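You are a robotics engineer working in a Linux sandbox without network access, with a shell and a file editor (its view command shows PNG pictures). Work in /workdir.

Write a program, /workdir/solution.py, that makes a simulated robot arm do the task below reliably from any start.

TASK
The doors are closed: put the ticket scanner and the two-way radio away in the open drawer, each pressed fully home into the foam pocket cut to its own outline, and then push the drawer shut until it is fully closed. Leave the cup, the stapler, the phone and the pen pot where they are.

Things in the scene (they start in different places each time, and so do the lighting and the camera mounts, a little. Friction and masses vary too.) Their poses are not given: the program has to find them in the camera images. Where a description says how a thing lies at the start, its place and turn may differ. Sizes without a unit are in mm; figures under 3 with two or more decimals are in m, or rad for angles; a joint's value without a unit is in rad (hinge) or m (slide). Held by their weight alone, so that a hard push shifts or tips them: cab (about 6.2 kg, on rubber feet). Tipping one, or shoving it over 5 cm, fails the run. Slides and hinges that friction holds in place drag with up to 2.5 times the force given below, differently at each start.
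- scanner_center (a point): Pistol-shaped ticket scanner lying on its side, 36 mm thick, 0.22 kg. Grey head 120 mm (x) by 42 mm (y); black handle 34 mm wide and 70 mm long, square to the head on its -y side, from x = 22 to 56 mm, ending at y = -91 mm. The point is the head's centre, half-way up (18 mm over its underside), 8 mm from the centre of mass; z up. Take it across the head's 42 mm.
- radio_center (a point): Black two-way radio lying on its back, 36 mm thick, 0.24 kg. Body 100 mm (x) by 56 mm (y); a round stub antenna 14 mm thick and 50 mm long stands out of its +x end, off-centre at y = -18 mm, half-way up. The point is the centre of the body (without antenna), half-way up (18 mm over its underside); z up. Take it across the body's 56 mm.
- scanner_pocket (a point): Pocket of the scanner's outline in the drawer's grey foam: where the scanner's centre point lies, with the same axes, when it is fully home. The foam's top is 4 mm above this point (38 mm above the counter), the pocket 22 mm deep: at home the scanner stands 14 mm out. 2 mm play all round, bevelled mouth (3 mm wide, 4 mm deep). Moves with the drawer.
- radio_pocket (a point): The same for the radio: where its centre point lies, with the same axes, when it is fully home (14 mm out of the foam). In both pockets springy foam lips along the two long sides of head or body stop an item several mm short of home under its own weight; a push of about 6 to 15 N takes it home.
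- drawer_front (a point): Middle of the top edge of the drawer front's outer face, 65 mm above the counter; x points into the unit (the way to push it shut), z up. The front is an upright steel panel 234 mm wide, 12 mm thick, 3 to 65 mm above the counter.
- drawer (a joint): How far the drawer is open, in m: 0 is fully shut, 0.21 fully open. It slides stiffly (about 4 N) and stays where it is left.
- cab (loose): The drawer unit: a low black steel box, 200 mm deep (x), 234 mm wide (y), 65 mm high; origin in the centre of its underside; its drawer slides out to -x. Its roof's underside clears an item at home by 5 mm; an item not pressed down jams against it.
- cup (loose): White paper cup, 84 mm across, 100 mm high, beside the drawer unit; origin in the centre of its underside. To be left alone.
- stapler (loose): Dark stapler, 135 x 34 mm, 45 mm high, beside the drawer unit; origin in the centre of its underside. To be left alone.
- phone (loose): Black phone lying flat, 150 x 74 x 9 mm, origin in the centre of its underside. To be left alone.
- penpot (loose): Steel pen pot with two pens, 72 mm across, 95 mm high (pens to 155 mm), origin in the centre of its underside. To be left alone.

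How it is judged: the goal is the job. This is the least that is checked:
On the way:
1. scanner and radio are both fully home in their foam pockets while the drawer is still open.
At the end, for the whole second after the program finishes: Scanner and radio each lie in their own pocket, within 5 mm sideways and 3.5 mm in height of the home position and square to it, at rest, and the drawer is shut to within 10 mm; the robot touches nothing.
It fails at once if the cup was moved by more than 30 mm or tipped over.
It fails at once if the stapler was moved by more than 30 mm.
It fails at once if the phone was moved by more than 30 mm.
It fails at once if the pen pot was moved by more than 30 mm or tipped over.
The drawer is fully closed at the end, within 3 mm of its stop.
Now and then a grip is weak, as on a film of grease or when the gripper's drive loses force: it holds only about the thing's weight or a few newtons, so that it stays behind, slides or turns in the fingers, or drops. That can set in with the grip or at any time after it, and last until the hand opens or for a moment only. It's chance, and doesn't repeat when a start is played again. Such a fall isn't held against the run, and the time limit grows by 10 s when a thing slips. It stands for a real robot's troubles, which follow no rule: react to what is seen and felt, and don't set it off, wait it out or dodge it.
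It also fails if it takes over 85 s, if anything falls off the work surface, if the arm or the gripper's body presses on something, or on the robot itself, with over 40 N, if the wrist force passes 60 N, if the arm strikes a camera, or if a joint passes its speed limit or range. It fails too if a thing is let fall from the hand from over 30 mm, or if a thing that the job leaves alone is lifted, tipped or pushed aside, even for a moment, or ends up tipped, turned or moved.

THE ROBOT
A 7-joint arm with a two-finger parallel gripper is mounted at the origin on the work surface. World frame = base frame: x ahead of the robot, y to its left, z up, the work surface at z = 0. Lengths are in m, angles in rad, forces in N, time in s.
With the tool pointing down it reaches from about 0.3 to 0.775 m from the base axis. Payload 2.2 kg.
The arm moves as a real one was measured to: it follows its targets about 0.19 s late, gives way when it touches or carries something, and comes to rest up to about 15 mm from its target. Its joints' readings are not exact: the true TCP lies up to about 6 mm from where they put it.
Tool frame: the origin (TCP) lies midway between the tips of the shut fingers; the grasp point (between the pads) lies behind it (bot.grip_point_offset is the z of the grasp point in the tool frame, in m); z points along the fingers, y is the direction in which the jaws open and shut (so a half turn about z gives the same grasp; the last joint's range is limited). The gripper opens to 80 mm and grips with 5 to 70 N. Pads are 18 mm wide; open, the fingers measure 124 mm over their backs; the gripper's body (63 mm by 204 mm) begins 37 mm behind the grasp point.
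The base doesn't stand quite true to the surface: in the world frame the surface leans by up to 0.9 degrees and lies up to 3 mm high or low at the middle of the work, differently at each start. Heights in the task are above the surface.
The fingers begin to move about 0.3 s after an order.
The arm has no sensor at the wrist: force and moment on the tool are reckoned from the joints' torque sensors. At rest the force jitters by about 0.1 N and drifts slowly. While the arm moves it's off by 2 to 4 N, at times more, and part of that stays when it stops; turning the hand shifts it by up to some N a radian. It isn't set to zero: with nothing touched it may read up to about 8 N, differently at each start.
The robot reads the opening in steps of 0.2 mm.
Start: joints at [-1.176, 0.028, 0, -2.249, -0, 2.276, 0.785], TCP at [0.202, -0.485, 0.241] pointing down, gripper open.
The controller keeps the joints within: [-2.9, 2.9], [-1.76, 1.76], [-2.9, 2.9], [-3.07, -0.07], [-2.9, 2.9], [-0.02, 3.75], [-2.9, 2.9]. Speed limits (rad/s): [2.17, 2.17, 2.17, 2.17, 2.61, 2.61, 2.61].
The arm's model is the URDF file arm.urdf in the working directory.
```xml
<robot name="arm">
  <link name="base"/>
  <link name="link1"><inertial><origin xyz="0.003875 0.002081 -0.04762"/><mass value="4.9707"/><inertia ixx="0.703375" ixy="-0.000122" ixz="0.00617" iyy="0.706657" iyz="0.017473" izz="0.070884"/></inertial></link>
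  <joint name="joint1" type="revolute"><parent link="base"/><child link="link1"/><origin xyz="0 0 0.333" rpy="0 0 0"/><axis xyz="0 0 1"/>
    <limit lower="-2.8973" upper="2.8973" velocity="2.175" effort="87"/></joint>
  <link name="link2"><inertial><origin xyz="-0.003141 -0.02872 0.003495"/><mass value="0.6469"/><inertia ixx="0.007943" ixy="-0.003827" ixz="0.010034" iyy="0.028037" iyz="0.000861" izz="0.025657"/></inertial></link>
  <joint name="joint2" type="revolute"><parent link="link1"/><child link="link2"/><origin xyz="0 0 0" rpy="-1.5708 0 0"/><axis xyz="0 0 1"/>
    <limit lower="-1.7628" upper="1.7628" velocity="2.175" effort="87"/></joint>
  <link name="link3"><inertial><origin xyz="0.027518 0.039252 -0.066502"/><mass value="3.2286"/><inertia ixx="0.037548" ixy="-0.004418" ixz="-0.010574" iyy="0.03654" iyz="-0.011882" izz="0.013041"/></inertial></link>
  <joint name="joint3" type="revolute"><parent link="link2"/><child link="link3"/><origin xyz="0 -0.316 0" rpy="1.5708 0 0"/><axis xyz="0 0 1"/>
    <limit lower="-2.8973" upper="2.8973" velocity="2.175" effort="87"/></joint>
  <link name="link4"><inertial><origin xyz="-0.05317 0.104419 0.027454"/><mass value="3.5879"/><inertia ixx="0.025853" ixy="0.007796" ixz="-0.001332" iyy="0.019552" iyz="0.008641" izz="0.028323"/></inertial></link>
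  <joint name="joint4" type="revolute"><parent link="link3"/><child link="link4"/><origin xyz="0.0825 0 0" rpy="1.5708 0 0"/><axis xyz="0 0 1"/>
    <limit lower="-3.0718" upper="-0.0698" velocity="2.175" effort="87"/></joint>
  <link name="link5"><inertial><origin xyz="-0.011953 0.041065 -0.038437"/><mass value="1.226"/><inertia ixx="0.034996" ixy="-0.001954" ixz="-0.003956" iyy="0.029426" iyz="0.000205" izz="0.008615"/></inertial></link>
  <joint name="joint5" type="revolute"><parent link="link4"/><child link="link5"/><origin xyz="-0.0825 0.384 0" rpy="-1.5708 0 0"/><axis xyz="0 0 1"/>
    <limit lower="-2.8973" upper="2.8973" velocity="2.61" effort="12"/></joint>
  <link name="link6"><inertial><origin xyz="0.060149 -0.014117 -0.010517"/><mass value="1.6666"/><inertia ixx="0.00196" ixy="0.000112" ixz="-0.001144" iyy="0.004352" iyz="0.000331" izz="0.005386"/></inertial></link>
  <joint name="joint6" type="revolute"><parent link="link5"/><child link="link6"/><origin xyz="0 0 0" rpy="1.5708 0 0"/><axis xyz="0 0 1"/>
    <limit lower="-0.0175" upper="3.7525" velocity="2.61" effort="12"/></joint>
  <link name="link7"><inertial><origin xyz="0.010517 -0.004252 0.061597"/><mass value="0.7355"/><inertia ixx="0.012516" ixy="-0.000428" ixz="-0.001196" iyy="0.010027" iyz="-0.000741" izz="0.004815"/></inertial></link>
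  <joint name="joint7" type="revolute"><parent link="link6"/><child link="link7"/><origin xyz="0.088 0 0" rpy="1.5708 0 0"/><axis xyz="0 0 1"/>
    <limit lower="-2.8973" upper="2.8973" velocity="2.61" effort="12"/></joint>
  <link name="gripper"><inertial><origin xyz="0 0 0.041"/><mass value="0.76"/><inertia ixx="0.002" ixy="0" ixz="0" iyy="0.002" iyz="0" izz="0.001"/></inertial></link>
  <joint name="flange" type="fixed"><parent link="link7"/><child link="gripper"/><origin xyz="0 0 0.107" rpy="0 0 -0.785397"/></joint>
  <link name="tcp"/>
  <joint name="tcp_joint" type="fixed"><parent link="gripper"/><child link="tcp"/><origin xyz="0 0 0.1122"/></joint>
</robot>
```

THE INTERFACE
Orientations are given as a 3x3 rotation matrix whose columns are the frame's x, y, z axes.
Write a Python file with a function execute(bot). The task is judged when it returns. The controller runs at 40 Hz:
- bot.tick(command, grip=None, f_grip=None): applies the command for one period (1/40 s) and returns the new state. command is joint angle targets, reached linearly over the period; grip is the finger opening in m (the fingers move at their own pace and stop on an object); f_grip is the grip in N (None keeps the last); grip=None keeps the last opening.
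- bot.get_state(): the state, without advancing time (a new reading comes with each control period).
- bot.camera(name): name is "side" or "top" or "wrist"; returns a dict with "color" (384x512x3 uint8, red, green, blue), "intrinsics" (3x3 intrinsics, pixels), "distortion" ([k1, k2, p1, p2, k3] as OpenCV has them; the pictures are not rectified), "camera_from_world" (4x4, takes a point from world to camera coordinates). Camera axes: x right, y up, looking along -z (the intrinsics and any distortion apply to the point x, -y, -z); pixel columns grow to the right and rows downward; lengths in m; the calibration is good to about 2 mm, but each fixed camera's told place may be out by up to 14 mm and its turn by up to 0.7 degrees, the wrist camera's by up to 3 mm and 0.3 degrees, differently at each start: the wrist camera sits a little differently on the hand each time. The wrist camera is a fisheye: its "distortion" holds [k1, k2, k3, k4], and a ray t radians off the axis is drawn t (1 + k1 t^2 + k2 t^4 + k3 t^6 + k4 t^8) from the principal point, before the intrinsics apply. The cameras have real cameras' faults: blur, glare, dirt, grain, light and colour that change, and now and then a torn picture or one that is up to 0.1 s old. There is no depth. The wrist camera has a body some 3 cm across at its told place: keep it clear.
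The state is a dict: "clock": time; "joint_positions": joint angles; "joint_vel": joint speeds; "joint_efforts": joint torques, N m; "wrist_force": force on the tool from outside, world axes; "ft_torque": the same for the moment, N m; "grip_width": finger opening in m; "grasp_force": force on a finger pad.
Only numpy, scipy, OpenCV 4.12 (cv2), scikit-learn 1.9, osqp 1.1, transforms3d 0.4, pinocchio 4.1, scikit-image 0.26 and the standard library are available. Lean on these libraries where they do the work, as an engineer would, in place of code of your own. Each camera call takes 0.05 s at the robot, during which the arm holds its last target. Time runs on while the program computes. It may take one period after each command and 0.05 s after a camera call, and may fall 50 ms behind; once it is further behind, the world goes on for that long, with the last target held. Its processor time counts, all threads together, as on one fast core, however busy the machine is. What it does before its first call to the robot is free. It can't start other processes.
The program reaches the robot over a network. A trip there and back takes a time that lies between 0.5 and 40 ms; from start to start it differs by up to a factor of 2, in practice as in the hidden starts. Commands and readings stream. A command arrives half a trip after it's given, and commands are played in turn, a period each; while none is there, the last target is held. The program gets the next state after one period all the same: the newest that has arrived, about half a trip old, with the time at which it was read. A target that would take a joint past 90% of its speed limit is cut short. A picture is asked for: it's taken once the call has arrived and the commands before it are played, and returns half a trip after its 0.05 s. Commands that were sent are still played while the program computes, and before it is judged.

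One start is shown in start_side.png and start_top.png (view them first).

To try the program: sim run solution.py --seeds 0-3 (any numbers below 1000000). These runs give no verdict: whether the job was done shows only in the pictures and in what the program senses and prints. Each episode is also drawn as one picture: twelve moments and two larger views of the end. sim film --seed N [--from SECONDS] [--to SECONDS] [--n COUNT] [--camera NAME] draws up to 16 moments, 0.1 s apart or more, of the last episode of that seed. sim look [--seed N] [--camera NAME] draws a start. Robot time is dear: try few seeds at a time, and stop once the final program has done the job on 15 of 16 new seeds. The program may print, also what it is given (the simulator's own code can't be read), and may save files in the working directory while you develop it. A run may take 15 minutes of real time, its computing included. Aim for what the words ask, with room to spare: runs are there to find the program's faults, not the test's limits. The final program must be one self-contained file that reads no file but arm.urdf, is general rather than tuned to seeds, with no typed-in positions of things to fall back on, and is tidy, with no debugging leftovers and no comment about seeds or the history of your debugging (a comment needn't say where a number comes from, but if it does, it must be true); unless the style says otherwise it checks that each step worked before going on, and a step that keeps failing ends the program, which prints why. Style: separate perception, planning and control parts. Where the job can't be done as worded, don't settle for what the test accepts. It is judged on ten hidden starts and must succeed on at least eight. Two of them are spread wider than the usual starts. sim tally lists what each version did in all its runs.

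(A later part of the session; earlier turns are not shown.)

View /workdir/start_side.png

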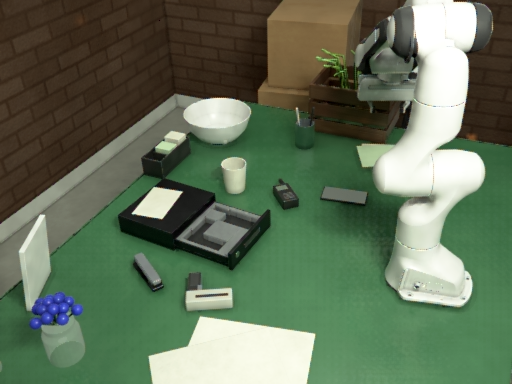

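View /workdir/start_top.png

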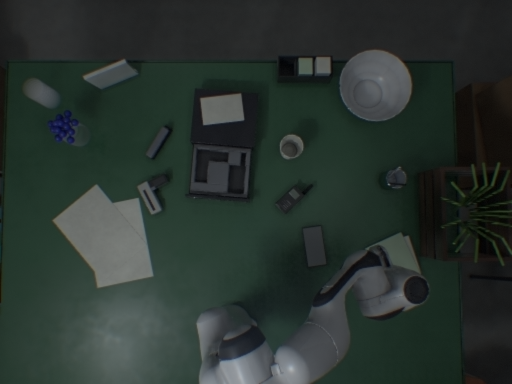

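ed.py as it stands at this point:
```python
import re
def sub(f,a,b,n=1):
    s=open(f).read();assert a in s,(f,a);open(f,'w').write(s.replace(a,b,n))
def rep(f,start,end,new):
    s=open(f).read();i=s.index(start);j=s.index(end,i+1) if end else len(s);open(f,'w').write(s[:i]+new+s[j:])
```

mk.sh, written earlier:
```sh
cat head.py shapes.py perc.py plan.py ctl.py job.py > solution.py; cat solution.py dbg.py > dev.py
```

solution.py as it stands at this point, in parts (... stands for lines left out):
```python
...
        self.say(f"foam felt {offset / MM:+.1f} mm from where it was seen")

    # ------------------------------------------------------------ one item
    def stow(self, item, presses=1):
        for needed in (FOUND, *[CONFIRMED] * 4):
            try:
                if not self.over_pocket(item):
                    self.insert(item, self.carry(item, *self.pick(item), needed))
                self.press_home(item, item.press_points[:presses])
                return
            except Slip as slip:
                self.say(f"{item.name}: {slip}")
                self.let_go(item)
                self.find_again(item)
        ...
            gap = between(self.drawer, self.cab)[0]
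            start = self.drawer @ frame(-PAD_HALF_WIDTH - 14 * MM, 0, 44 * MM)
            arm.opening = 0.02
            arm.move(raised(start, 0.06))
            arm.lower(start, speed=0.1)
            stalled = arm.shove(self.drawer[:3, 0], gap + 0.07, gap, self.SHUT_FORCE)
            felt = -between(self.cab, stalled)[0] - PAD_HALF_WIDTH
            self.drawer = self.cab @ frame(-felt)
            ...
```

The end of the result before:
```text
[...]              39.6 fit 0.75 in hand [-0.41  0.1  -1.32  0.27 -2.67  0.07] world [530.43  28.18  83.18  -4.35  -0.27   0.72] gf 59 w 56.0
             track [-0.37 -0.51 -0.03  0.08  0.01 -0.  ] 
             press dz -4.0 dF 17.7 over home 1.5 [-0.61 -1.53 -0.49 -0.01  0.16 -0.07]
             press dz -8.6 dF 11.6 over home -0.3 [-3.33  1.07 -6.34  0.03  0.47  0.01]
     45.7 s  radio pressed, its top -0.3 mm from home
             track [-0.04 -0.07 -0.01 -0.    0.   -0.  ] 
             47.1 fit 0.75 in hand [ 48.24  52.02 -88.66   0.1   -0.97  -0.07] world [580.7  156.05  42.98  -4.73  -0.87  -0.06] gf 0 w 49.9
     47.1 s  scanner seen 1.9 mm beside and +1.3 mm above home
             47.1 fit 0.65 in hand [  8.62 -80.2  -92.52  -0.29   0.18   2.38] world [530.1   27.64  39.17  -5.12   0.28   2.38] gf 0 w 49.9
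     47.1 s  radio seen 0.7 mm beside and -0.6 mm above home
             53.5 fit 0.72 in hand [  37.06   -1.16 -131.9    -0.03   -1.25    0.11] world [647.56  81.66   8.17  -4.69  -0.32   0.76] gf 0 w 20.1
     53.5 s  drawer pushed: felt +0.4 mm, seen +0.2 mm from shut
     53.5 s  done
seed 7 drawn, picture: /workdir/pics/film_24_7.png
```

```bash
cd /workdir; python3 - <<'E'
from ed import *
rep('job.py','    def stow','                self.press_home(item, item','''    def stow(self, item, presses=1):
        pressed_as_found = False
        for needed in (FOUND, *[CONFIRMED] * 4):
            try:
                if self.over_pocket(item) and not pressed_as_found:
                    pressed_as_found = True
                else:
                    self.insert(item, self.carry(item, *self.pick(item), needed))
''')
sub('job.py','''            arm.move(raised(start, 0.06))
            arm.lower(start, speed=0.1)
''','''            self.travel(raised(start, 0.08))
            if not arm.lower(start, speed=0.1) and between(start, arm.hand)[2] > 12 * MM:
                self.drawer = self.drawer @ frame(-15 * MM)
                continue
''')
E
sh mk.sh; python3 -c "
from show import *
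L,V=load(6);trace(L,26.2,27.3,3);print();trace(L,31.1,32,3);print();L,V=load(8);trace(L,12.5,13.5,3)"; awk 'length>108{print FILENAME": "FNR}' solution.py; cat solution.py | sed -n '95,560p'
```

```bash
cd /workdir; cat plan.py job.py
```

```text
26.22 [ 482.4 -216.7   28. ] [ 0.   0.4 -0.2  0.1  0.   0. ] [-4.5  3.6  1.8] [0. 0. 0.] 61.9 0
26.29 [ 482.4 -216.7   28. ] [ 0.   0.4 -0.2  0.1  0.   0. ] [-4.5  3.5  1.8] [0. 0. 0.] 61.9 0
26.37 [ 482.4 -216.7   28. ] [-0.   0.4 -0.2  0.1  0.   0. ] [-4.5  3.6  1.8] [0. 0. 0.] 61.7 0
26.44 [ 482.4 -216.7   28. ] [ 0.   0.4 -0.2  0.1  0.   0. ] [-4.4  3.6  1.7] [0. 0. 0.] 56.5 0
26.52 [ 482.4 -216.7   28. ] [-0.   0.4 -0.2  0.1  0.   0. ] [-4.4  3.5  1.6] [0. 0. 0.] 49.5 0
26.59 [ 482.4 -216.7   28. ] [-0.   0.4 -0.2  0.1  0.   0. ] [-4.   4.9  1.8] [0. 0. 0.] 42.1 1
26.67 [ 482.4 -216.7   28. ] [-0.   0.3 -0.2  0.   0.   0. ] [-4.5  3.7  1.3] [0. 0. 0.] 41.6 60
26.74 [ 482.4 -216.7   28. ] [-0.   0.3 -0.2  0.   0.   0. ] [-4.5  3.6  1.2] [0. 0. 0.] 41.6 60
26.82 [ 482.4 -216.7   30.6] [-0.   0.3 -2.8  0.   0.   0. ] [-4.6  4.   1.5] [0. 0. 0.] 41.9 19
26.89 [ 482.4 -216.7   39.1] [  0.6  -0.  -10.    0.   -0.1  -0. ] [-5.   4.3 -1.1] [0. 0. 0.] 41.9 9
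26.97 [ 482.4 -216.6   53.6] [  2.1  -0.8 -18.4   0.   -0.3  -0.1] [-4.6  3.9 -2.7] [0. 0. 0.] 41.9 9
27.04 [ 482.4 -216.6   71.3] [  3.3  -1.5 -23.7   0.   -0.4  -0.2] [-5.4  2.2 -1.2] [0. 0. 0.] 33.1 0
27.12 [ 482.4 -216.5   82.1] [  4.   -2.  -17.3  -0.   -0.3  -0.2] [-4.9  2.5 -1.2] [0. 0. 0.] 18.1 0
27.19 [ 482.4 -216.5   84. ] [ 3.9 -2.  -3.5 -0.  -0.3 -0.2] [-3.5  2.9  3.2] [0. 0. 0.] 4.8 0
27.27 [ 482.4 -216.5   89.7] [ 3.  -1.6 -3.7 -0.  -0.3 -0.2] [-3.7  3.4  1.7] [0. 0. 0.] 1.1 0

31.11 [ 482.6 -218.4   28. ] [ 0.   0.5 -0.1  0.   0.   0. ] [-4.7  4.3  2.1] [0. 0. 0.] 61.9 0
31.18 [ 482.6 -218.4   28. ] [ 0.   0.5 -0.2  0.   0.   0. ] [-4.8  4.2  2.2] [0. 0. 0.] 58.6 0
31.26 [ 482.6 -218.4   28. ] [ 0.   0.5 -0.1  0.   0.   0. ] [-4.7  4.2  2. ] [0. 0. 0.] 51.9 0
31.33 [ 482.6 -218.4   28. ] [ 0.   0.5 -0.2  0.   0.   0. ] [-4.8  4.2  2. ] [0. 0. 0.] 44.7 0
31.41 [ 482.6 -218.4   28. ] [ 0.   0.4 -0.1 -0.   0.   0. ] [-4.7  4.6  1.4] [0. 0. 0.] 41.6 60
31.48 [ 482.6 -218.4   28. ] [ 0.   0.4 -0.1 -0.   0.   0. ] [-4.6  4.5  1.5] [0. 0. 0.] 41.6 60
31.56 [ 482.6 -218.4   29.2] [ 0.   0.4 -1.3 -0.   0.   0. ] [-4.9  4.5  1.5] [0. 0. 0.] 41.6 60
31.63 [ 482.6 -218.4   35.6] [ 0.2  0.3 -7.4 -0.  -0.   0. ] [-5.4  4.4 -1.6] [0. 0. 0.] 41.6 60
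31.71 [ 482.6 -218.3   48.3] [  1.2  -0.2 -16.6  -0.   -0.2  -0.1] [-5.5  4.1 -4.1] [0. 0. 0.] 41.6 60
31.78 [ 482.6 -218.2   65.4] [  2.2  -0.8 -24.4  -0.   -0.2  -0.1] [-5.6  3.4 -4.9] [0. 0. 0.] 41.6 60
31.86 [ 482.6 -218.2   83. ] [  2.8  -1.2 -27.1  -0.   -0.1  -0.1] [-5.1  4.9 -4.3] [0. 0. 0.] 41.6 60
31.93 [ 482.6 -218.1   97.2] [  3.   -1.4 -23.5  -0.   -0.1  -0.1] [-6.5  4.4 -3. ] [0. 0. 0.] 41.6 60

12.52 [449.6 195.5  26.2] [-0.2 -0.7 -0.1 -0.   0.  -0. ] [ 1.1 -1.9  3.6] [0. 0. 0.] 61.9 0
12.59 [449.6 195.5  26.2] [-0.2 -0.7 -0.1 -0.   0.  -0. ] [ 1.4 -1.9  3.5] [0. 0. 0.] 60.4 0
12.67 [449.6 195.5  26.2] [-0.2 -0.7 -0.1 -0.   0.  -0. ] [ 1.4 -1.8  3.5] [0. 0. 0.] 54.3 0
12.74 [449.6 195.5  26.2] [-0.2 -0.7 -0.1 -0.   0.  -0. ] [ 1.5 -1.8  3.4] [0. 0. 0.] 47.1 0
12.82 [449.6 195.5  26.2] [-0.2 -0.6 -0.1 -0.   0.  -0. ] [ 0.9 -2.4  4.9] [0. 0. 0.] 41.4 60
12.89 [449.6 195.5  26.2] [-0.2 -0.6 -0.1 -0.   0.  -0. ] [ 1.2 -2.   3.5] [0. 0. 0.] 41.4 60
12.97 [449.6 195.5  26.6] [-0.2 -0.6 -0.5 -0.   0.  -0. ] [ 1.4 -2.1  3.5] [0. 0. 0.] 41.4 60
13.04 [449.6 195.4  31. ] [-0.1 -0.5 -4.7 -0.   0.  -0. ] [ 1.3 -1.8  0.8] [0. 0. 0.] 41.4 60
13.12 [449.5 195.4  41.7] [  0.8  -0.  -13.4   0.   -0.1   0.1] [ 0.7 -1.5 -1.5] [0. 0. 0.] 41.4 60
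13.19 [449.5 195.2  57.6] [  2.    0.6 -22.    0.   -0.1   0.2] [ 1.7 -0.7 -3.1] [0. 0. 0.] 41.4 60
13.27 [449.5 195.1  75.2] [  2.9   1.1 -26.2   0.   -0.1   0.2] [ 2.6 -1.4 -2.5] [0. 0. 0.] 41.9 17
13.34 [449.4 195.   89.9] [  3.7   1.5 -23.3   0.   -0.1   0.2] [ 2.7 -1.1  1.3] [0. 0. 0.] 32.7 0
13.42 [449.4 194.9  96. ] [  4.1   1.6 -11.2   0.   -0.2   0.2] [ 2.3 -1.   3.5] [0. 0. 0.] 17.7 0
13.49 [449.  194.9  96.6] [ 4.2  1.4  0.1 -0.3 -0.2  0.2] [ 2.4 -1.2  4.3] [0. 0. 0.] 4.6 0
solution.py: 462
solution.py: 659
            have = self.hand(q)
            error = np.r_[want[:3, 3] - have[:3, 3], pin.log3(want[:3, :3] @ have[:3, :3].T)]
            J = self.jacobian(q)[:, free]
            q[free] += np.linalg.solve(J.T @ J + 1e-4 * np.eye(6), J.T @ error)
        return np.clip(q, self.LIMITS[0] + 0.08, self.LIMITS[1] - 0.08)


# ======================================================================== shapes (given in mm)
class Shape:
    """A rigid thing as sampled edges, plus the boxes that can hide edges behind them.

    An edge's contrast is +1 if, seen from above, its left side is the brighter one, -1 if it
    is the darker one and 0 if that depends on light and background. Edges marked flat lie in
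    the top plane and make up the search template. A rounded edge has a bulge, which leads from
    the axis of the rounding to the middle of its surface."""

    SAMPLE = np.dtype([("point", float, 3), ("tangent", float, 3), ("bulge", float, 3),
                       ("contrast", int), ("flat", bool), ("part", int)])

    def __init__(self, name, top, spacing):
        self.name, self.top, self.spacing = name, top * MM, spacing
        self.samples = np.zeros(0, self.SAMPLE)
        self.part = 0  # edges are added to this part; a good fit needs evidence for every part
        self.boxes = np.zeros((0, 2, 3))
        self.light = self.dark = np.zeros((0, 3))

    @property
    def points(self):
        return self.samples["point"]

    def edge(self, a, b, contrast=0, flat=False, bulge=(0, 0, 0), spacing=None):
        a, b = np.array(a, float), np.array(b, float)
        length = np.linalg.norm(b - a)
        new = np.zeros(max(2, round((length - 3) / (spacing or self.spacing))), self.SAMPLE)
        along = 1.5 + (np.arange(len(new)) + 0.5) / len(new) * (length - 3)
        new["tangent"], new["bulge"] = (b - a) / length, np.array(bulge) * MM
        new["point"] = (a + along[:, None] * new["tangent"]) * MM + new["bulge"]
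        new["contrast"], new["flat"], new["part"] = contrast, flat, self.part
        self.samples = np.concatenate([self.samples, new])

    def rounded_box(self, x0, x1, y0, y1, z0, z1, radius):
        core = np.array([[x0, y0, z0], [x1, y1, z1]]) + np.array([[radius], [-radius]])
        for axis in range(3):
            for i, j in np.ndindex(2, 2):
                side = np.insert([i, j], axis, 0)
                a, b = core[side, range(3)], core[side, range(3)]
                b[axis] = core[1, axis]
                outward = np.insert([2 * i - 1, 2 * j - 1], axis, 0) / np.sqrt(2)
                if b[axis] - a[axis] > 4:
                    self.edge(a, b, flat=outward[2] > 0 and z1 * MM >= self.top, bulge=radius * outward)
        self.box(*(core + 0.8 * np.array([[-radius], [radius]])).T.ravel())

    def erase(self, x0, x1, y0, y1):
        x, y = self.points[:, :2].T / MM
        self.samples = self.samples[(x < x0) | (x > x1) | (y < y0) | (y > y1)]

    def seen_from(self, eye):
        """The edges' points as an eye sees them, and which of them are mere creases."""
        bulge = self.samples["bulge"]
        radius = np.linalg.norm(bulge, axis=1)
        rim = np.cross(self.samples["tangent"], self.points - eye)
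        rim /= np.linalg.norm(rim, axis=1, keepdims=True)
        agreement = (rim * bulge).sum(1)
        on_outline = abs(agreement) > 0.66 * radius
        shift = rim * (np.sign(agreement) * radius)[:, None] - bulge
        return self.points + shift * on_outline[:, None], (radius > 0) & ~on_outline

    def path(self, corners, z, contrast=0, flat=False, closed=True):
        for a, b in sides(corners, closed):
            self.edge((*a, z), (*b, z), contrast, flat)

    def rectangle(self, x0, x1, y0, y1, z, contrast=0, flat=False):
        self.path([(x0, y0), (x1, y0), (x1, y1), (x0, y1)], z, contrast, flat)

    def spots(self, light, dark):
        """Places on the top face that are sure to be the brighter and the darker ones."""
        self.light, self.dark = (np.c_[np.array(p) * MM, [self.top] * len(p)] for p in (light, dark))

    def box(self, x0, x1, y0, y1, z0, z1):
        self.boxes = np.r_[self.boxes, np.array([[[x0, y0, z0], [x1, y1, z1]]]) * MM]

    def hides(self, eye, points):
        """Which points lie behind this shape; all in the shape's frame."""
        ray = (points - eye)[:, None] + 1e-9
        near = (self.boxes[:, 0] + 0.8 * MM - eye) / ray
        far = (self.boxes[:, 1] - 0.8 * MM - eye) / ray
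        enter, leave = np.minimum(near, far).max(2), np.maximum(near, far).min(2)
        return ((enter < leave) & (enter < 1) & (leave > 0)).any(1)

    def distance(self, points):
        """Least distance from any of the points to the boxes; negative inside."""
        beyond = np.maximum(self.boxes[:, 0] - points[:, None], points[:, None] - self.boxes[:, 1])
        return (np.linalg.norm(np.maximum(beyond, 0), axis=2) + np.minimum(beyond.max(2), 0)).min()


def scanner_outline(gap):
    g = gap
    return [(-60 - g, -21 - g), (22 - g, -21 - g), (22 - g, -91 - g), (56 + g, -91 - g),
            (56 + g, -21 - g), (60 + g, -21 - g), (60 + g, 21 + g), (-60 - g, 21 + g)]


def radio_outline(gap):
    g = gap
    return [(-50 - g, -28 - g), (50 + g, -28 - g), (50 + g, -25 - g), (100 + g, -25 - g),
            (100 + g, -11 + g), (50 + g, -11 + g), (50 + g, 28 + g), (-50 - g, 28 + g)]


def sides(corners, closed=True):
    """The sides of a polygon that are long enough to be seen."""
    pairs = zip(corners, corners[1:] + (corners[:1] if closed else []))
    return [(a, b) for a, b in pairs if np.hypot(a[0] - b[0], a[1] - b[1]) > 7]


def scanner_shape():
    s = Shape("scanner", top=18, spacing=5)
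    s.rounded_box(-60, 60, -21, 21, -18, 18, 3)
    s.part = 1
    s.rounded_box(22, 56, -91, -21, -18, 18, 3)
    s.erase(17, 57, -26, -18)
    s.erase(17, 30, -39, -18)
    s.part = 2
    s.edge((31, -20.5, 17), (56, -20.5, 17), +1, True)   # grey head against black handle
    s.rectangle(-50.5, 35, -0.5, 9, 18.3, -1, True)      # dark stripe
    s.path([(22, -38), (30, -38), (30, -21)], 18.3, +1, True, closed=False)  # trigger
    s.spots(light=[(x, y) for x in (-35, -10, 15, 30) for y in (-9, 14)] + [(46, 4)],
            dark=[(x, 4.5) for x in (-40, -20, 0, 15, 28)] + [(42, -32), (40, -55), (40, -75)])
    return s


def radio_shape():
    s = Shape("radio", top=18, spacing=5)
    s.rounded_box(-50, 50, -28, 28, -18, 18, 3)
    s.part = 1
    s.rounded_box(46, 103, -25, -11, -7, 7, 6.9)         # antenna
    s.part = 2
    s.rectangle(13, 37.5, -14.5, 23, 18.3, +1, True)     # display
    for x in range(-40, -10, 7):                         # loudspeaker bars
        s.edge((x + 1.4, -18, 18.3), (x + 1.4, 18, 18.3), +1, spacing=18)
        s.edge((x - 1.4, -18, 18.3), (x - 1.4, 18, 18.3), -1, spacing=18)
    s.spots(light=[(x, y) for x in (19, 31) for y in (-8, 4, 16)],
            dark=[(x, y) for x in (7, 43) for y in (-14, 0, 14)] + [(19, -20), (31, -20)])
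    return s


FOAM_TOP = 38
POCKETS = {"scanner": (123, 71), "radio": (83, -63)}


def drawer_shape():
    """Origin on the counter, under the middle of the front's outer face."""
    s = Shape("drawer", top=FOAM_TOP, spacing=9)
    s.box(0, 12, -117, 117, 3, 65)
    s.box(12, 203, -111, 111, 3, 16)
    s.rectangle(0, 11.5, -117, 117, 64.5)
    s.path([(12, 117), (0, 117), (0, -117), (12, -117)], 3, closed=False)
    s.rectangle(16.4, 199, -107, 107, FOAM_TOP, +1, True)
    for y in (-111, 111):
        s.edge((16, y, FOAM_TOP), (203, y, FOAM_TOP))
    s.part = 1
    for name, outline in (("scanner", scanner_outline), ("radio", radio_outline)):
        def around(gap):
            return [tuple(np.add(corner, POCKETS[name])) for corner in outline(gap)]
        s.path(around(5), FOAM_TOP)                      # mouth of the bevel
        s.path(around(2), FOAM_TOP - 4, -1, True)        # top of the wall
        s.path(around(2), FOAM_TOP - 22, -1)             # floor
        for gap, top in ((1.5, FOAM_TOP - 3.5), (4.5, FOAM_TOP + 0.5)):
            for a, b in sides(around(gap)):
                outward = 4 * np.sign([b[1] - a[1], a[0] - b[0]])
                low, high = np.minimum(a, b + outward), np.maximum(a, b + outward)
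                s.box(low[0], high[0], low[1], high[1], 10, top)
    return s


def front_shape():
    """The drawer's front panel alone, in the drawer's frame."""
    s = Shape("front", top=65, spacing=5)
    s.box(0, 12, -117, 117, 3, 65)
    s.path([(11.5, 117), (0, 117), (0, -117), (11.5, -117)], 64.5, closed=False)
    s.path([(12, 117), (0, 117), (0, -117), (12, -117)], 3, closed=False)
    return s


def cab_shape():
    """The unit's housing, in the frame that the drawer has when it is shut."""
    s = Shape("cab", top=65, spacing=5)
    s.box(13.5, 212, -117, 117, 0, 65)
    s.rectangle(13.5, 212, -117, 117, 64.5)
    s.edge((13.5, -113, 58), (13.5, 113, 58))
    for y in (-117, 117):
        s.edge((13.5, y, 0), (13.5, y, 65))
    return s


def ground_shape():
    """The counter and the open drawer as plain solids, in the drawer's frame."""
    s = Shape("ground", top=0, spacing=0)
    s.box(-900, 900, -900, 900, -100, 0)
    s.box(0, 12, -117, 117, -100, 65)
    s.box(0, 203, -111, 111, -100, FOAM_TOP)
    return s


def cup_shape():
    s = Shape("cup", top=100, spacing=9)
    s.box(-42, 42, -42, 42, 0, 100)
    s.path([(42 * np.cos(a), 42 * np.sin(a)) for a in np.arange(28) * np.pi / 14], 100, flat=True)
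    return s


def hand_shape(opening):
    """Fingers, gripper body and wrist camera; the opening is in m."""
    s, y = Shape("hand", top=0, spacing=10), opening / MM / 2
    s.box(-22, 22, -104, 104, 44, 130)
    s.box(-34, 34, -104, 104, 57, 130)
    s.rectangle(-32, 32, -102, 102, 46)
    s.rectangle(60, 95, -34, 0, 75)
    for thickness, low in ((14, 0), (22, 18)):
        for y0, y1 in ((y, y + thickness), (-y - thickness, -y)):
            s.box(-12, 12, y0 - 2, y1 + 2, low - 2, 46)
            s.rectangle(-10, 10, y0, y1, low)
    return s


Item = namedtuple("Item", "name shape width balance weight press_points")
SCANNER = Item("scanner", scanner_shape(), 42 * MM, 4 * MM, 2.2, ((-15, 0), (40, 0), (39, -55)))
RADIO = Item("radio", radio_shape(), 56 * MM, 1 * MM, 2.4, ((4, 0), (30, 0), (-20, 0)))
DRAWER, FRONT, CAB, CUP = drawer_shape(), front_shape(), cab_shape(), cup_shape()
GROUND = ground_shape()
HALF_THICKNESS = 18 * MM


def pocket_of(item, drawer):
    return drawer @ frame(*np.r_[POCKETS[item.name], FOAM_TOP - 4] * MM)


# ======================================================================== perception
class View:
    """One calibrated fisheye picture, with the shapes known to stand in front of the scene."""

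    def __init__(self, picture, camera, blockers=()):
        self.camera, self.blockers = camera, list(blockers)
        self.K, self.distortion = picture["intrinsics"], picture["distortion"]
        self.from_world = np.diag([1.0, -1, -1, 1]) @ np.linalg.inv(camera)
        self.eye = camera[:3, 3]
        colour = cv2.GaussianBlur(picture["color"].astype(np.float32), (0, 0), 0.7)
        colour = np.sqrt(colour / (colour[::4, ::4].mean() + 5) + 0.15)
        opponent = np.array([[0.33, 0.34, 0.33], [-0.5, 1, -0.5], [0.4, 0, -0.4]], np.float32)
        self.image = cv2.transform(colour, opponent)  # brightness, green, red-blue
        steps = np.linalg.norm(self.image[40:280:3, 80:430:3] - self.image[42:282:3, 80:430:3], axis=2)
        self.grain = max(0.012, 1.5 * np.median(steps))
        self.glare = cv2.blur(picture["color"][..., 1], (7, 7)) > 240

    def project(self, points):
        p = apply(self.from_world, points)
        off_axis = np.hypot(p[..., 0], p[..., 1]) + 1e-9
        t = np.arctan2(off_axis, p[..., 2])
        k, s = self.distortion, t * t
        radius = t * (1 + s * (k[0] + s * (k[1] + s * (k[2] + s * k[3]))))
        return p[..., :2] * (radius / off_axis)[..., None] * np.diag(self.K)[:2] + self.K[:2, 2]

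    def in_picture(self, pixels):
        height, width = self.image.shape[:2]
        u, v = pixels[..., 0], pixels[..., 1]
        lit = np.hypot(u - self.K[0, 2], v - self.K[1, 2]) < 1.17 * self.K[0, 0]
        return lit & (u > 4) & (u < width - 5) & (v > 4) & (v < height - 5)

    def sees(self, points, blockers=()):
        seen = self.in_picture(self.project(points))
        for shape, T in self.blockers + list(blockers):
            back = np.linalg.inv(T)
            seen &= ~shape.hides(apply(back, self.eye), apply(back, points))
        return seen

    def sample(self, pixels):
        pixels = pixels.astype(np.float32)
        return cv2.remap(self.image, pixels[..., 0], pixels[..., 1], cv2.INTER_LINEAR,
                         borderMode=cv2.BORDER_REPLICATE)


class EdgeProfiles:
    """The picture's edges found along the normals of a shape's visible edges."""

    def __init__(self, view, shape, T, reach, blockers):
        points, crease = shape.seen_from(apply(np.linalg.inv(T), view.eye))
        seen = view.sees(apply(T, points), [(shape, T), *blockers])
        self.view, self.points, self.crease = view, points[seen], crease[seen]
        if not seen.any():
            return
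        samples, world = shape.samples[seen], apply(T, self.points)
        self.part = samples["part"]
        self.pixels = view.project(world)
        along = view.project(world + MM * samples["tangent"] @ T[:3, :3].T) - self.pixels
        along /= np.linalg.norm(along, axis=1, keepdims=True) + 1e-9
        self.normal = np.c_[along[:, 1], -along[:, 0]]
        self.zoom = view.K[0, 0] / np.linalg.norm(world - view.eye, axis=1)  # pixels per metre
        half = int(np.clip(reach * np.median(self.zoom), 5, 40))
        steps = np.arange(-half - 2, half + 3.0)
        line = self.pixels[:, None] + steps[:, None] * self.normal[:, None]
        profile = sum(view.sample(line + k * along[:, None]) for k in (-1.5, 0, 1.5)) / 3
        slope = profile[:, 2:] - profile[:, :-2]
        contrast = samples["contrast"][:, None]
        size = np.where(contrast == 0, np.linalg.norm(slope, axis=2), contrast * slope[..., 0])
        left, mid, right = size[:, :-2], size[:, 1:-1], size[:, 2:]
        peak = (mid > left) & (mid >= right) & (mid > 0)
        shift = 0.5 * (left - right) / np.minimum(left - 2 * mid + right, -1e-9)
        self.offsets = steps[2:-2] + np.where(peak, shift, 0)
        nearby = cv2.dilate(np.linalg.norm(slope, axis=2), np.ones((1, 9), np.uint8))[:, 1:-1]
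        self.strength = peak * mid ** 2 / (mid ** 2 + (0.35 * nearby) ** 2 + view.grain ** 2)
        self.glared = view.glare[tuple(self.pixels.astype(int).T[::-1])]

    def shift(self, T):
        return ((self.view.project(apply(T, self.points)) - self.pixels) * self.normal).sum(1)

    def match(self, T, width):
        """Per sample: distance to the picture's edge in pixels, and the evidence for it."""
        gap = self.offsets - self.shift(T)[:, None]
        width = np.maximum(width * self.zoom, 0.9)[:, None]
        vote = self.strength * np.exp(-0.5 * (gap / width) ** 2)
        total = vote.sum(1)
        return (vote * gap).sum(1) / (total + 1e-9), total

    def jacobian(self, T):
        base = self.shift(T)
        return np.stack([self.shift(T @ nudge) - base for nudge in NUDGES], 1) / 1e-4


NUDGES = [frame(*(1e-4 * axis)) for axis in np.eye(6)]
Fit = namedtuple("Fit", "T score information")


def fit_shape(shape, views, start, spread, reach=6 * MM, blockers=(), prior=None):
    """Pose that lays the shape's edges on those in the pictures.

    spread holds the standard deviations of the pose about prior (by default the start)."""
    T, prior = start, start if prior is None else prior
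    stiffness = np.diag(1 / np.square(spread))
    for widths in (reach * np.array([0.7, 0.7, 0.5, 0.5, 0.35, 0.35, 0.25]),
                   MM * np.array([1.4, 1.1, 0.9, 0.7, 0.7, 0.7])):
        profiles = [EdgeProfiles(view, shape, T, 2.5 * widths[0], blockers) for view in views]
        profiles = [p for p in profiles if len(p.points)]
        if not profiles:
            return Fit(start, 0.0, np.zeros((6, 6)))
        J = np.concatenate([p.jacobian(T) for p in profiles])
        zoom, crease, part, glared = (np.concatenate([getattr(p, name) for p in profiles])
                                        for name in ("zoom", "crease", "part", "glared"))
        trust = np.where(crease, 0.2, 1.0)
        for width in widths:
            gap, evidence = np.concatenate([p.match(T, width) for p in profiles], axis=1)
            weight = trust * evidence / (evidence + 0.4) / (1.5 ** 2 + (2 * width * zoom) ** 2)
            information = J.T * weight @ J
            T = T @ frame(*np.linalg.solve(information + stiffness,
                                           J.T @ (weight * gap) + stiffness @ between(T, prior)))
    evidence = np.minimum(np.concatenate([p.match(T, 0.8 * MM)[1] for p in profiles]), 1)
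    telling = ~glared & ~crease
    shares = [(evidence[telling & (part == k)].sum() + 1.5) / ((telling & (part == k)).sum() + 3)
              for k in range(shape.part + 1)]
    score = np.prod(shares) ** (1 / len(shares)) * min(1.0, telling.sum() / 30)
    if len(shape.light):
        score *= 0.4 + 0.6 * np.mean([markings_match(shape, view, T) for view in views])
    return Fit(T, score, information)


def markings_match(shape, view, T):
    """Share of the shape's visible light spots that are brighter than the nearest dark ones."""
    light, dark = apply(T, shape.light), apply(T, shape.dark)
    step = (view.sample(view.project(light)[:, None])[..., 0]
            - view.sample(view.project(dark)[None])[..., 0])
    pairs = (np.linalg.norm(light[:, None] - dark, axis=2) < 0.045) & view.sees(light)[:, None] & view.sees(dark)
    return np.mean(step[pairs] > 0.02) if pairs.any() else 0.0


def best_fit(fits):
    return max(fits, key=lambda fit: fit.score)


class EdgeMap:
    """A picture redrawn from above on a level plane, as evidence for edges of each direction."""

    CELL, DIRECTIONS = 3 * MM, 24

    def __init__(self, view, height, low, high, margin):
        self.height, self.margin = height, int(margin / self.CELL) + 2
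        self.low = np.array(low)
        self.size = np.ceil((np.array(high) - low) / self.CELL).astype(int)
        x, y = (self.low[k] + self.CELL * np.arange(-self.margin, self.size[k] + self.margin)
                for k in (0, 1))
        grid = np.stack(np.broadcast_arrays(x[:, None], y[None], height), -1)
        pixels = view.project(grid)
        plan = cv2.GaussianBlur(view.sample(pixels), (0, 0), 0.6)
        dx, dy = cv2.Sobel(plan, -1, 0, 1, scale=0.25), cv2.Sobel(plan, -1, 1, 0, scale=0.25)
        xx, yy, xy = (cv2.transform(a * b, np.ones((1, 3), np.float32))
                      for a, b in ((dx, dx), (dy, dy), (dx, dy)))
        scale = view.in_picture(pixels).astype(np.float32) / (xx + yy + 0.05 ** 2)
        dx, dy = dx[..., 0] * np.sqrt(scale), dy[..., 0] * np.sqrt(scale)
        self.plain, self.signed = [], []
        for angle in np.arange(self.DIRECTIONS) * 2 * np.pi / self.DIRECTIONS:
            c, s = float(np.cos(angle)), float(np.sin(angle))
            rise = np.maximum(c * dx + s * dy, 0)
            self.signed.append(self.spread(rise * rise))
            if angle < np.pi - 1e-6:
                self.plain.append(self.spread((c * c * xx + s * s * yy + 2 * c * s * xy) * scale))

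    @staticmethod
    def spread(evidence):
        return (100 * cv2.blur(evidence * evidence, (2, 2))).astype(np.uint16)

    def search(self, shape, yaws, count, avoid=None):
        """The best few distinct poses of the shape's flat template, outside the drawer unit
        if that is given as avoid."""
        template = shape.samples[shape.samples["flat"]]
        points, tangents, contrast = template["point"], template["tangent"], template["contrast"]
        normal = np.arctan2(tangents[:, 0], -tangents[:, 1]) + np.pi * (contrast < 0)
        rows, columns = self.size
        barred = np.zeros((rows, columns), bool)
        if avoid is not None:
            places = self.low + self.CELL * np.moveaxis(np.indices(barred.shape), 0, -1)
            local = (places - avoid[:2, 3]) @ avoid[:2, :2]
            barred = (abs(local[..., 0] - 0.21) < 0.22) & (abs(local[..., 1]) < 0.125)
        found = []
        for yaw in yaws:
            cells = np.round(apply(frame(yaw=yaw), points)[:, :2] / self.CELL + 0.5).astype(int)
            turns = np.round((normal + yaw) / (2 * np.pi) * self.DIRECTIONS).astype(int)
            total = np.zeros((rows, columns), np.uint16)
            for (i, j), turn, sign in zip((cells + self.margin).tolist(), turns.tolist(), contrast):
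                layers = self.signed if sign else self.plain
                total += layers[turn % len(layers)][i:i + rows, j:j + columns]
            total[barred] = 0
            for _ in range(3):
                i, j = np.unravel_index(total.argmax(), total.shape)
                found.append((total[i, j], *(self.low + self.CELL * np.r_[i, j]), yaw))
                total[max(i - 10, 0):i + 10, max(j - 10, 0):j + 10] = 0
        best = []
        for _, x, y, yaw in sorted(found, reverse=True):
            if len(best) < count and all(np.hypot(x - b[0], y - b[1]) > 0.02
                                         or abs(wrap(yaw - b[2])) > 0.4 for b in best):
                best.append((x, y, yaw))
        return [frame(x, y, self.height - shape.top, yaw) for x, y, yaw in best]


def spread(xy, z, yaw, lean):
    """Standard deviations of a pose, from mm and degrees."""
    return np.array([xy * MM, xy * MM, z * MM, yaw * DEG, lean * DEG, lean * DEG])


# Fit scores: beyond doubt, enough in a search, enough for a thing seen where it was expected.
CERTAIN, FOUND, CONFIRMED = 0.62, 0.5, 0.36
ON_COUNTER = spread(20, 4, 10, 0.8)
ANY_LIE = spread(20, 15, 10, 12)
ALL_TURNS = np.arange(-180, 180, 6) * DEG


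def find_drawer(view):
    edges = EdgeMap(view, DRAWER.top, (0.28, -0.35), (0.6, 0.35), 0.24)
    starts = edges.search(DRAWER, np.arange(-45, 45, 3) * DEG, 2)
    return best_fit(fit_shape(DRAWER, [view], T, ON_COUNTER) for T in starts)


def find_on_counter(items, view, drawer, reach):
    """Best fit of each item among the places beside the drawer unit and near the camera."""
    edges = EdgeMap(view, drawer[2, 3] + 2 * HALF_THICKNESS, (0.25, view.eye[1] - reach),
                    (0.72, view.eye[1] + reach), 0.12)
    return {item: best_fit(fit_shape(item.shape, [view], T, ON_COUNTER)
                           for T in edges.search(item.shape, ALL_TURNS, 4, avoid=drawer))
            for item in items}
```

```text
# ======================================================================== planning
OVERVIEW = frame(0.5, 0, 0.31)  # the wrist camera has the arm's whole reach in sight from here
GRIP_DEPTH = 12.5 * MM          # fingertips below an item's top; it stands 14 mm out at home
TRAVEL_HEIGHT = 0.135           # fingertips pass over the cup, the gripper's body over the pens
PAD_HALF_WIDTH = 9 * MM


def level(T):
    return frame(*pose_of(T)[:4])


def side_views(drawer):
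    """Hand frames that show the drawer and the counter on either side of it."""
    return [level(drawer) @ frame(0.03, side * 0.13 + 0.017, 0.17, -side * 0.15) for side in (-1, 1)]


def drawer_view(drawer):
    return level(drawer) @ frame(0.075, 0.017, 0.125)


def item_view(T):
    return level(T) @ frame(-0.025, 0, 0.09)


def clearance(points, obstacles):
    return min(shape.distance(apply(np.linalg.inv(T), points)) for shape, T in obstacles)


def plan_grasp(item, T, obstacles):
    """Hand frame, opening and the room left round the hand.

    The grasp is square over the centre of mass unless something is in the way."""
    options = []
    pose = pose_of(T)
    for slack in (20 * MM, 12 * MM):
        opening = item.width + slack
        points = hand_shape(opening).points
        for shift, upright in product(np.array([0, -8, 8, -16, 16, -26]) * MM, (0, 0.4, 0.8)):
            tips = apply(T, [item.balance + shift, 0, HALF_THICKNESS - GRIP_DEPTH])
            hand = frame(*tips, pose[3], *(pose[4:] * (1 - upright)))
            room = min(clearance(apply(hand, points), obstacles), 4 * MM)
            if room == 4 * MM and not options:
                return hand, opening, room
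            merit = room - 0.06 * abs(shift) + 0.05 * slack - upright * 2 * MM
            options.append((merit, hand, opening, room))
    return max(options, key=lambda option: option[0])[1:]


def plan_drag(T, origin, drawer):
    """Fingertip frames that draw an item away from the drawer, back the way it came."""
    start = level(T @ frame(z=HALF_THICKNESS))
    way = origin[:2, 3] - start[:2, 3]
    way *= min(1.0, 0.05 / (np.linalg.norm(way) + 1e-9))
    return start, at_height(frame(*way) @ start, drawer[2, 3] + 2 * HALF_THICKNESS + 6 * MM)


def beside_drawer(T, drawer):
    x, y = between(drawer, T)[:2]
    return x < 0 or abs(y) > 0.111


def carry_height(item, grip, start, end, drawer, cup):
    """Fingertip height that takes the item just over the drawer unit, or else over the cup."""
    hang = max(T[2, 3] - apply(T @ grip, item.shape.points)[:, 2].min() for T in (start, end))
    low, high = (drawer[2, 3] + hang + height for height in (0.08, 0.12))
    if cup is None:
        return high
    a, b = pose_of(at_height(start, low)), pose_of(at_height(end, low))
    outline = apply(grip, item.shape.points[::3])
    swept = np.concatenate([apply(frame(*(a + u * (b - a))), outline) for u in np.linspace(0, 1, 15)])
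    return low if np.linalg.norm(swept[:, :2] - cup[:2, 3], axis=1).min() > 0.058 else high


def reachable_yaw(pose):
    """The pose's yaw, counted so that the last joint gets there within its range."""
    middle = np.arctan2(pose[1], pose[0]) + np.pi / 4
    return middle + wrap(pose[3] - middle)


def move_time(start, end, speed):
    length = np.linalg.norm(end[:3] - start[:3])
    swing = np.arctan2(end[1], end[0]) - np.arctan2(start[1], start[0])
    turn = max(abs(end[3] - start[3] - swing), np.abs(end[3:] - start[3:]).max())
    return max(0.3, length / speed, 2.2 * np.sqrt(length), 1.1 * turn, np.sqrt(turn))


def trajectory(start, frames, speed):
    """Poses, one per period, through the frames with the corners rounded."""
    legs, at, clock = [], start, 0.0
    for T in frames:
        pose = pose_of(T)
        pose[3] = reachable_yaw(pose)
        span = move_time(at, pose, speed)
        if legs:
            clock -= 0.35 * min(span, legs[-1][1])
        legs.append((clock, span, pose - at))
        at, clock = pose, clock + span
    return [start + sum(ease((t - begin) / span) * change for begin, span, change in legs)
            for t in np.arange(DT, clock + DT, DT)]


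# ======================================================================== the job
class Slip(Exception):
    """An attempt at an item went wrong, and the item has to be found and taken again."""


class Job:
    GRIP_FORCE, LIGHT_GRIP, SHUT_FORCE = 60.0, 10.0, 16.0
    # The lips take up to 15 N, and from about 20 N on the open drawer the unit rocks forward.
    FIRM_PRESS, HARD_PRESS = 9.0, 16.5
    HOME_TOLERANCE = 1.5 * MM

    def __init__(self, bot, kinematics):
        self.eyes = Eyes(bot, kinematics)
        self.arm = Arm(bot, kinematics, self.eyes.joint_error)
        self.drawer = self.cab = self.cup = None
        self.where, self.origin = {}, {}  # each item's last known and first frame

    def say(self, text):
        print(f"{self.arm.state['clock']:5.1f} s  {text}")

    def run(self):
        self.survey()
        self.touch_foam()
        for item in (SCANNER, RADIO):
            self.stow(item)
        self.confirm_stowed()
        self.shut_drawer()

    # ------------------------------------------------------------ looking
    def travel(self, target):
        """Go to a frame, rising clear of everything first."""
        here = frame(*self.arm.goal)
        far = np.linalg.norm(target[:2, 3] - here[:2, 3]) > 0.08
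        height = self.drawer[2, 3] + (TRAVEL_HEIGHT if far else 0.1)
        via = [at_height(T, height) for T in (here, target) if T[2, 3] < height - 0.015]
        self.arm.move(*via, target)

    def look_from(self, target):
        self.travel(target)
        self.arm.settle()
        return self.eyes.look()

    def measure(self, fitter):
        """Fit on a fresh picture; a spoilt picture is taken again."""
        fit = fitter(self.eyes.look())
        if fit.score < FOUND:
            self.arm.wait(0.15)
            fit = best_fit([fit, fitter(self.eyes.look())])
        return fit

    def others(self, but=None):
        return [(item.shape, T) for item, T in self.where.items() if item is not but]

    def obstacles(self, item):
        return [(GROUND, self.drawer), (CAB, self.cab), *self.others(item),
                *([(CUP, self.cup)] if self.cup is not None else [])]

    def survey(self):
        """Find everything, and calibrate the arm on it."""
        for shift in (0, 0.12, -0.12):
            self.arm.move(frame(y=shift) @ OVERVIEW)
            self.arm.settle(5 * MM)
            views = [self.eyes.look()]
            drawer = find_drawer(views[0])
            if drawer.score > 0.42:
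                break
        else:
            raise Failure("the open drawer is not in sight")
        self.drawer = drawer.T
        views += [self.look_from(T) for T in side_views(self.drawer)]
        found = [find_on_counter((SCANNER, RADIO), view, self.drawer, 0.25) for view in views[1:]]
        for item in (SCANNER, RADIO):
            fit = best_fit(fits[item] for fits in found)
            self.where[item] = fit.T if fit.score > FOUND else self.search_counter(item)

        views.append(self.look_from(drawer_view(self.drawer)))
        things, views = self.eyes.calibrate(views, dict([(DRAWER, self.drawer), *self.others()]))
        self.arm.recalibrate(self.eyes.joint_error)
        self.where = {item: things[item.shape] for item in self.where}
        self.drawer = fit_shape(DRAWER, views, things[DRAWER], spread(3, 3, 1, 0.5), 3 * MM).T
        self.origin = dict(self.where)
        self.cab = find_cab(views, self.drawer).T
        self.cup = find_cup(views[:3], self.drawer)
        self.say(f"drawer found, {between(self.drawer, self.cab)[0] / MM:.0f} mm open")

    def search_counter(self, item):
        """Look straight down on the counter beside the drawer, from several places."""
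        for x, side in product((0.42, 0.34), (0.27, -0.27)):
            self.travel(frame(x, np.clip(self.drawer[1, 3] + side, -0.45, 0.45), 0.18))
            self.arm.settle()
            fit = self.measure(lambda view: find_on_counter([item], view, self.drawer, 0.25)[item])
            if fit.score > FOUND:
                return fit.T
        raise Failure(f"the {item.name} is nowhere to be seen")

    def find_again(self, item):
        """Look for an item that may have fallen or shifted."""
        last, home = self.where[item], pocket_of(item, self.drawer)
        fits = []
        for near, ahead, side in ((last, -0.06, 0), (last, -0.02, 0.07), (home, -0.06, -0.03)):
            self.travel(frame(near[0, 3] + ahead, near[1, 3] + side, self.drawer[2, 3] + 0.17))
            self.arm.settle()
            view = self.eyes.look()
            self.track_drawer(view, self.others(item))
            fits.append(find_fallen(item, view, near, self.drawer, self.others(item)))
            if fits[-1].score > CERTAIN:
                break
        fit = best_fit(fits)
        self.where[item] = fit.T if fit.score > FOUND else self.search_counter(item)

    def touch_foam(self):
        """Tie the heights that the camera gives to the fingertips."""
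        arm = self.arm
        spot = self.drawer @ frame(0.115, 0.008, FOAM_TOP * MM)
        arm.opening = 0.03
        arm.move(raised(spot, 20 * MM), raised(spot, 6 * MM))
        arm.settle(timeout=0.2)
        offset = between(spot, arm.press(arm.force[2], 6, 6))[2]
        arm.unload()
        if abs(offset) > 9 * MM:
            raise Failure(f"the foam was felt {offset / MM:.0f} mm from where it was seen")
        self.eyes.mount_error = raised(self.eyes.mount_error, offset)
        self.drawer, self.cab = raised(self.drawer, offset), raised(self.cab, offset)
        self.where = {item: raised(T, offset) for item, T in self.where.items()}
        self.say(f"foam felt {offset / MM:+.1f} mm from where it was seen")

    # ------------------------------------------------------------ one item
    def stow(self, item, presses=1):
        pressed_as_found = False
        for needed in (FOUND, *[CONFIRMED] * 4):
            try:
                if self.over_pocket(item) and not pressed_as_found:
                    pressed_as_found = True
                else:
                    self.insert(item, self.carry(item, *self.pick(item), needed))
                self.press_home(item, item.press_points[:presses])
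                return
            except Slip as slip:
                self.say(f"{item.name}: {slip}")
                self.let_go(item)
                self.find_again(item)
        raise Failure(f"the {item.name} could not be put into its pocket in five attempts")

    def over_pocket(self, item):
        miss = between(pocket_of(item, self.drawer), self.where[item])
        return np.hypot(*miss[:2]) < 4 * MM and miss[2] < 14 * MM and abs(miss[3]) < 3 * DEG

    def holding(self, item):
        return abs(self.arm.width - item.width) < 4 * MM

    def let_go(self, item):
        arm = self.arm
        arm.payload = 0.0
        if arm.opening == 0 and arm.width > 0.02:
            arm.fingers(min(0.08, arm.width + 12 * MM))
        elif arm.opening == 0:
            arm.opening = item.width + 20 * MM

    def pick(self, item):
        """Grasp the item. Returns the hand frame it was taken at and its frame in the hand."""
        arm = self.arm
        arm.opening = item.width + 20 * MM
        self.travel(item_view(self.where[item]))
        arm.settle()
        fit = self.measure(lambda view: refit(item, view, self.where[item], self.drawer, self.others(item)))
        moved = np.linalg.norm(between(self.where[item], fit.T)[:2])
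        if fit.score < (CONFIRMED if moved < 5 * MM else FOUND):
            raise Slip("it is not where it was seen")
        self.where[item] = fit.T

        grasp, arm.opening, room = plan_grasp(item, fit.T, self.obstacles(item))
        strayed = np.linalg.norm(fit.T[:2, 3] - self.origin[item][:2, 3]) > 0.02
        can_drag = strayed and beside_drawer(fit.T, self.drawer)
        if room > -1 * MM or not can_drag:
            arm.move(grasp @ frame(z=30 * MM))
            arm.lower(grasp)
        if between(grasp, arm.hand)[2] > 6 * MM:
            if can_drag:
                self.drag_clear(item)
            raise Slip("there was no room for the fingers")
        arm.fingers(0.0, self.GRIP_FORCE)
        if not self.holding(item):
            raise Slip(f"the fingers closed to {arm.width / MM:.0f} mm")
        self.say(f"{item.name} grasped")
        return arm.hand, np.linalg.inv(grasp) @ fit.T

    def drag_clear(self, item):
        """Draw an item that fell against the drawer into the open, by its top face."""
        arm = self.arm
        start, end = plan_drag(self.where[item], self.origin[item], self.drawer)
        arm.move(raised(start, 35 * MM))
        arm.fingers(0.016)
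        arm.move(raised(start, 6 * MM))
        arm.settle(timeout=0.1)
        arm.press(arm.force[2], 4, 4)
        arm.move(end, speed=0.05)
        arm.wait(0.3)
        arm.unload()
        self.where[item] = raised(end, -HALF_THICKNESS)

    def move_holding(self, item, grip, *frames):
        kept = self.arm.move(*frames, stop=lambda: not self.holding(item))
        self.where[item] = self.arm.hand @ grip
        if not kept:
            raise Slip("it fell from the fingers")

    def check_grip(self, item, grip, needed=FOUND):
        """The item's frame in the hand (None if it cannot be made out), and the picture of it."""
        views = []

        def fitter(view):
            views.append(view)
            return find_in_hand(item, view, grip)

        fit = self.measure(fitter)
        if not self.holding(item):
            raise Slip("it fell from the fingers")
        return (np.linalg.inv(views[-1].hand) @ fit.T if fit.score > needed else None), views[-1]

    def set_down(self, target):
        """Lower an item that hangs askew. Once it touches, a light grip lets it turn level."""
        arm = self.arm
        if not arm.lower(target):
            arm.grip_force = self.LIGHT_GRIP
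            arm.wait(0.4)
            arm.lower(target)

    def carry(self, item, taken_at, grip, needed):
        """Lift the item and bring it over its pocket. Returns its frame in the hand."""
        home = pocket_of(item, self.drawer)
        height = carry_height(item, grip, taken_at, home @ np.linalg.inv(grip), self.drawer, self.cup)
        height = max(height, taken_at[2, 3] + 0.025)
        self.arm.payload = item.weight
        self.move_holding(item, grip, at_height(taken_at, height))
        seen, _ = self.check_grip(item, grip, needed)
        if seen is None or tilt(seen) > 6 * DEG + tilt(grip) or seen[2, 3] < grip[2, 3] - 6 * MM:
            self.set_down(taken_at)
            self.where[item] = taken_at @ grip
            raise Slip("it has slipped in the fingers")
        goal = home @ np.linalg.inv(seen)
        self.move_holding(item, seen, at_height(goal, height), raised(goal, 42 * MM))
        return seen

    def insert(self, item, grip):
        """Line the item up with its pocket, both seen in one picture, and push it in."""
        arm = self.arm
        for retry in (False, True):
            if retry:
                self.say(f"{item.name} caught on the pocket's mouth")
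                self.move_holding(item, grip, raised(frame(*arm.goal), 20 * MM))
            arm.settle(1.5 * MM)
            seen, view = self.check_grip(item, grip)
            askew = seen is None or tilt(seen) > 10 * DEG + tilt(grip)
            if not askew:
                grip = seen
                self.track_drawer(view, [(item.shape, view.hand @ grip), *self.others(item)])
            goal = pocket_of(item, self.drawer) @ np.linalg.inv(grip)
            unloaded = arm.force[2] + item.weight
            if askew:
                self.say(f"{item.name} has turned in the fingers")
                self.set_down(raised(goal, 6 * MM))
            else:
                self.move_holding(item, grip, raised(goal, 28 * MM))
                arm.settle(1.2 * MM, 0.4)
                arm.lower(raised(goal, 3 * MM), speed=0.035)
            if self.holding(item) and between(goal, arm.hand)[2] > 14 * MM:
                self.wiggle(goal)
            self.where[item] = arm.hand @ grip
            if not self.holding(item):
                raise Slip("it fell from the fingers")
            if between(goal, arm.hand)[2] < 14 * MM:
                break
            if askew or retry:
                raise Slip("it does not enter its pocket")
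        seated = arm.press(unloaded, self.FIRM_PRESS, self.HARD_PRESS, goal[2, 3] + 1 * MM)
        self.where[item] = seated @ grip
        arm.goal[2], arm.payload, arm.opening = seated[2, 3] + 1 * MM, 0.0, item.width + 8 * MM
        arm.unload()
        arm.fingers(arm.opening)

    def track_drawer(self, view, blockers):
        fit = fit_shape(DRAWER, [view], self.drawer, spread(3, 0.15, 0.3, 0.05), 6 * MM, blockers)
        if fit.score > CONFIRMED:
            self.drawer = fit.T

    def wiggle(self, goal):
        """Circle with light pressure until the item drops into the bevel."""
        arm = self.arm
        height = arm.hand[2, 3] - 6 * MM
        arm.give_way(arm.UP)
        for angle in np.arange(6) * np.pi / 3:
            side = frame(3 * MM * np.cos(angle), 3 * MM * np.sin(angle))
            arm.move(at_height(goal @ side, height))
            if arm.hand[2, 3] < height + 2.5 * MM:
                break
        arm.unload()
        if arm.hand[2, 3] < height + 2.5 * MM:
            arm.lower(raised(goal, 4 * MM), speed=0.035)

    def press_home(self, item, points):
        """Press on the item's top with the fingertips, which also measures its height."""
        arm = self.arm
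        for x, y in points:
            spot = pocket_of(item, self.drawer) @ frame(x * MM, y * MM, HALF_THICKNESS)
            here, above = frame(*arm.goal), raised(spot, 16 * MM)
            if here[2, 3] < above[2, 3] - 2 * MM:
                arm.move(at_height(here, above[2, 3] + 4 * MM))
            arm.opening = 0.016
            arm.move(above)
            arm.fingers(arm.opening)
            arm.move(raised(spot, 6 * MM))
            arm.settle(timeout=0.1)
            unloaded = arm.force[2]
            for most in (self.HARD_PRESS, self.HARD_PRESS + 5):
                proud = between(spot, arm.press(unloaded, self.FIRM_PRESS, most, spot[2, 3]))[2]
                if not self.HOME_TOLERANCE < proud < 12 * MM:
                    break
            arm.unload()
            self.say(f"{item.name} pressed, its top {proud / MM:+.1f} mm from home")
            if not -4 * MM < proud < 2 * self.HOME_TOLERANCE:
                raise Slip("it is not seated")
        self.where[item] = pocket_of(item, self.drawer)

    def confirm_stowed(self):
        """See both items flat in their pockets; one that looks wrong is pressed all over."""
        self.arm.opening = 0.05
        self.track_drawer(self.look_from(drawer_view(self.drawer)), self.others())
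        for item in [item for item in self.where if not self.looks_home(item)]:
            self.where[item] = pocket_of(item, self.drawer)
            self.stow(item, presses=3)

    def looks_home(self, item):
        home = pocket_of(item, self.drawer)
        blockers = [(DRAWER, self.drawer), *self.others(item)]
        fit = self.measure(
            lambda view: fit_shape(item.shape, [view], home, spread(3, 3, 2, 3), 4 * MM, blockers))
        miss = between(home, fit.T)
        self.say(f"{item.name} seen {np.hypot(*miss[:2]) / MM:.1f} mm beside and "
                 f"{miss[2] / MM:+.1f} mm above home")
        return (fit.score > CONFIRMED and np.hypot(*miss[:2]) < 4.5 * MM and miss[2] < 2.5 * MM
                and np.hypot(*miss[4:]) < 3 * DEG)

    # ------------------------------------------------------------ the drawer
    def shut_drawer(self):
        arm = self.arm
        for _ in range(3):
            gap = between(self.drawer, self.cab)[0]
            start = self.drawer @ frame(-PAD_HALF_WIDTH - 14 * MM, 0, 44 * MM)
            arm.opening = 0.02
            self.travel(raised(start, 0.08))
            if not arm.lower(start, speed=0.1) and between(start, arm.hand)[2] > 12 * MM:
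                self.drawer = self.drawer @ frame(-15 * MM)
                continue
            stalled = arm.shove(self.drawer[:3, 0], gap + 0.07, gap, self.SHUT_FORCE)
            felt = -between(self.cab, stalled)[0] - PAD_HALF_WIDTH
            self.drawer = self.cab @ frame(-felt)
            back = stalled @ frame(-25 * MM)
            arm.move(back, raised(back, 0.09))
            arm.settle()
            along = np.array([10 * MM, 1 * MM, 0.5 * MM, 0.003, 0.003, 0.003])
            fit = self.measure(lambda view: fit_shape(FRONT, [view], self.drawer, along))
            seen = between(fit.T, self.cab)[0] if fit.score > CONFIRMED else felt
            self.say(f"drawer pushed: felt {felt / MM:+.1f} mm, seen {seen / MM:+.1f} mm from shut")
            if seen < 3 * MM:
                return
            self.drawer = self.cab @ frame(-seen)
        raise Failure("the drawer does not go fully shut")


def execute(bot):
    job = Job(bot, Kinematics())
    try:
        job.run()
        job.say("done")
    except Failure as failure:
        job.say(f"stopped: {failure}")
    job.arm.wait(0.2)
```

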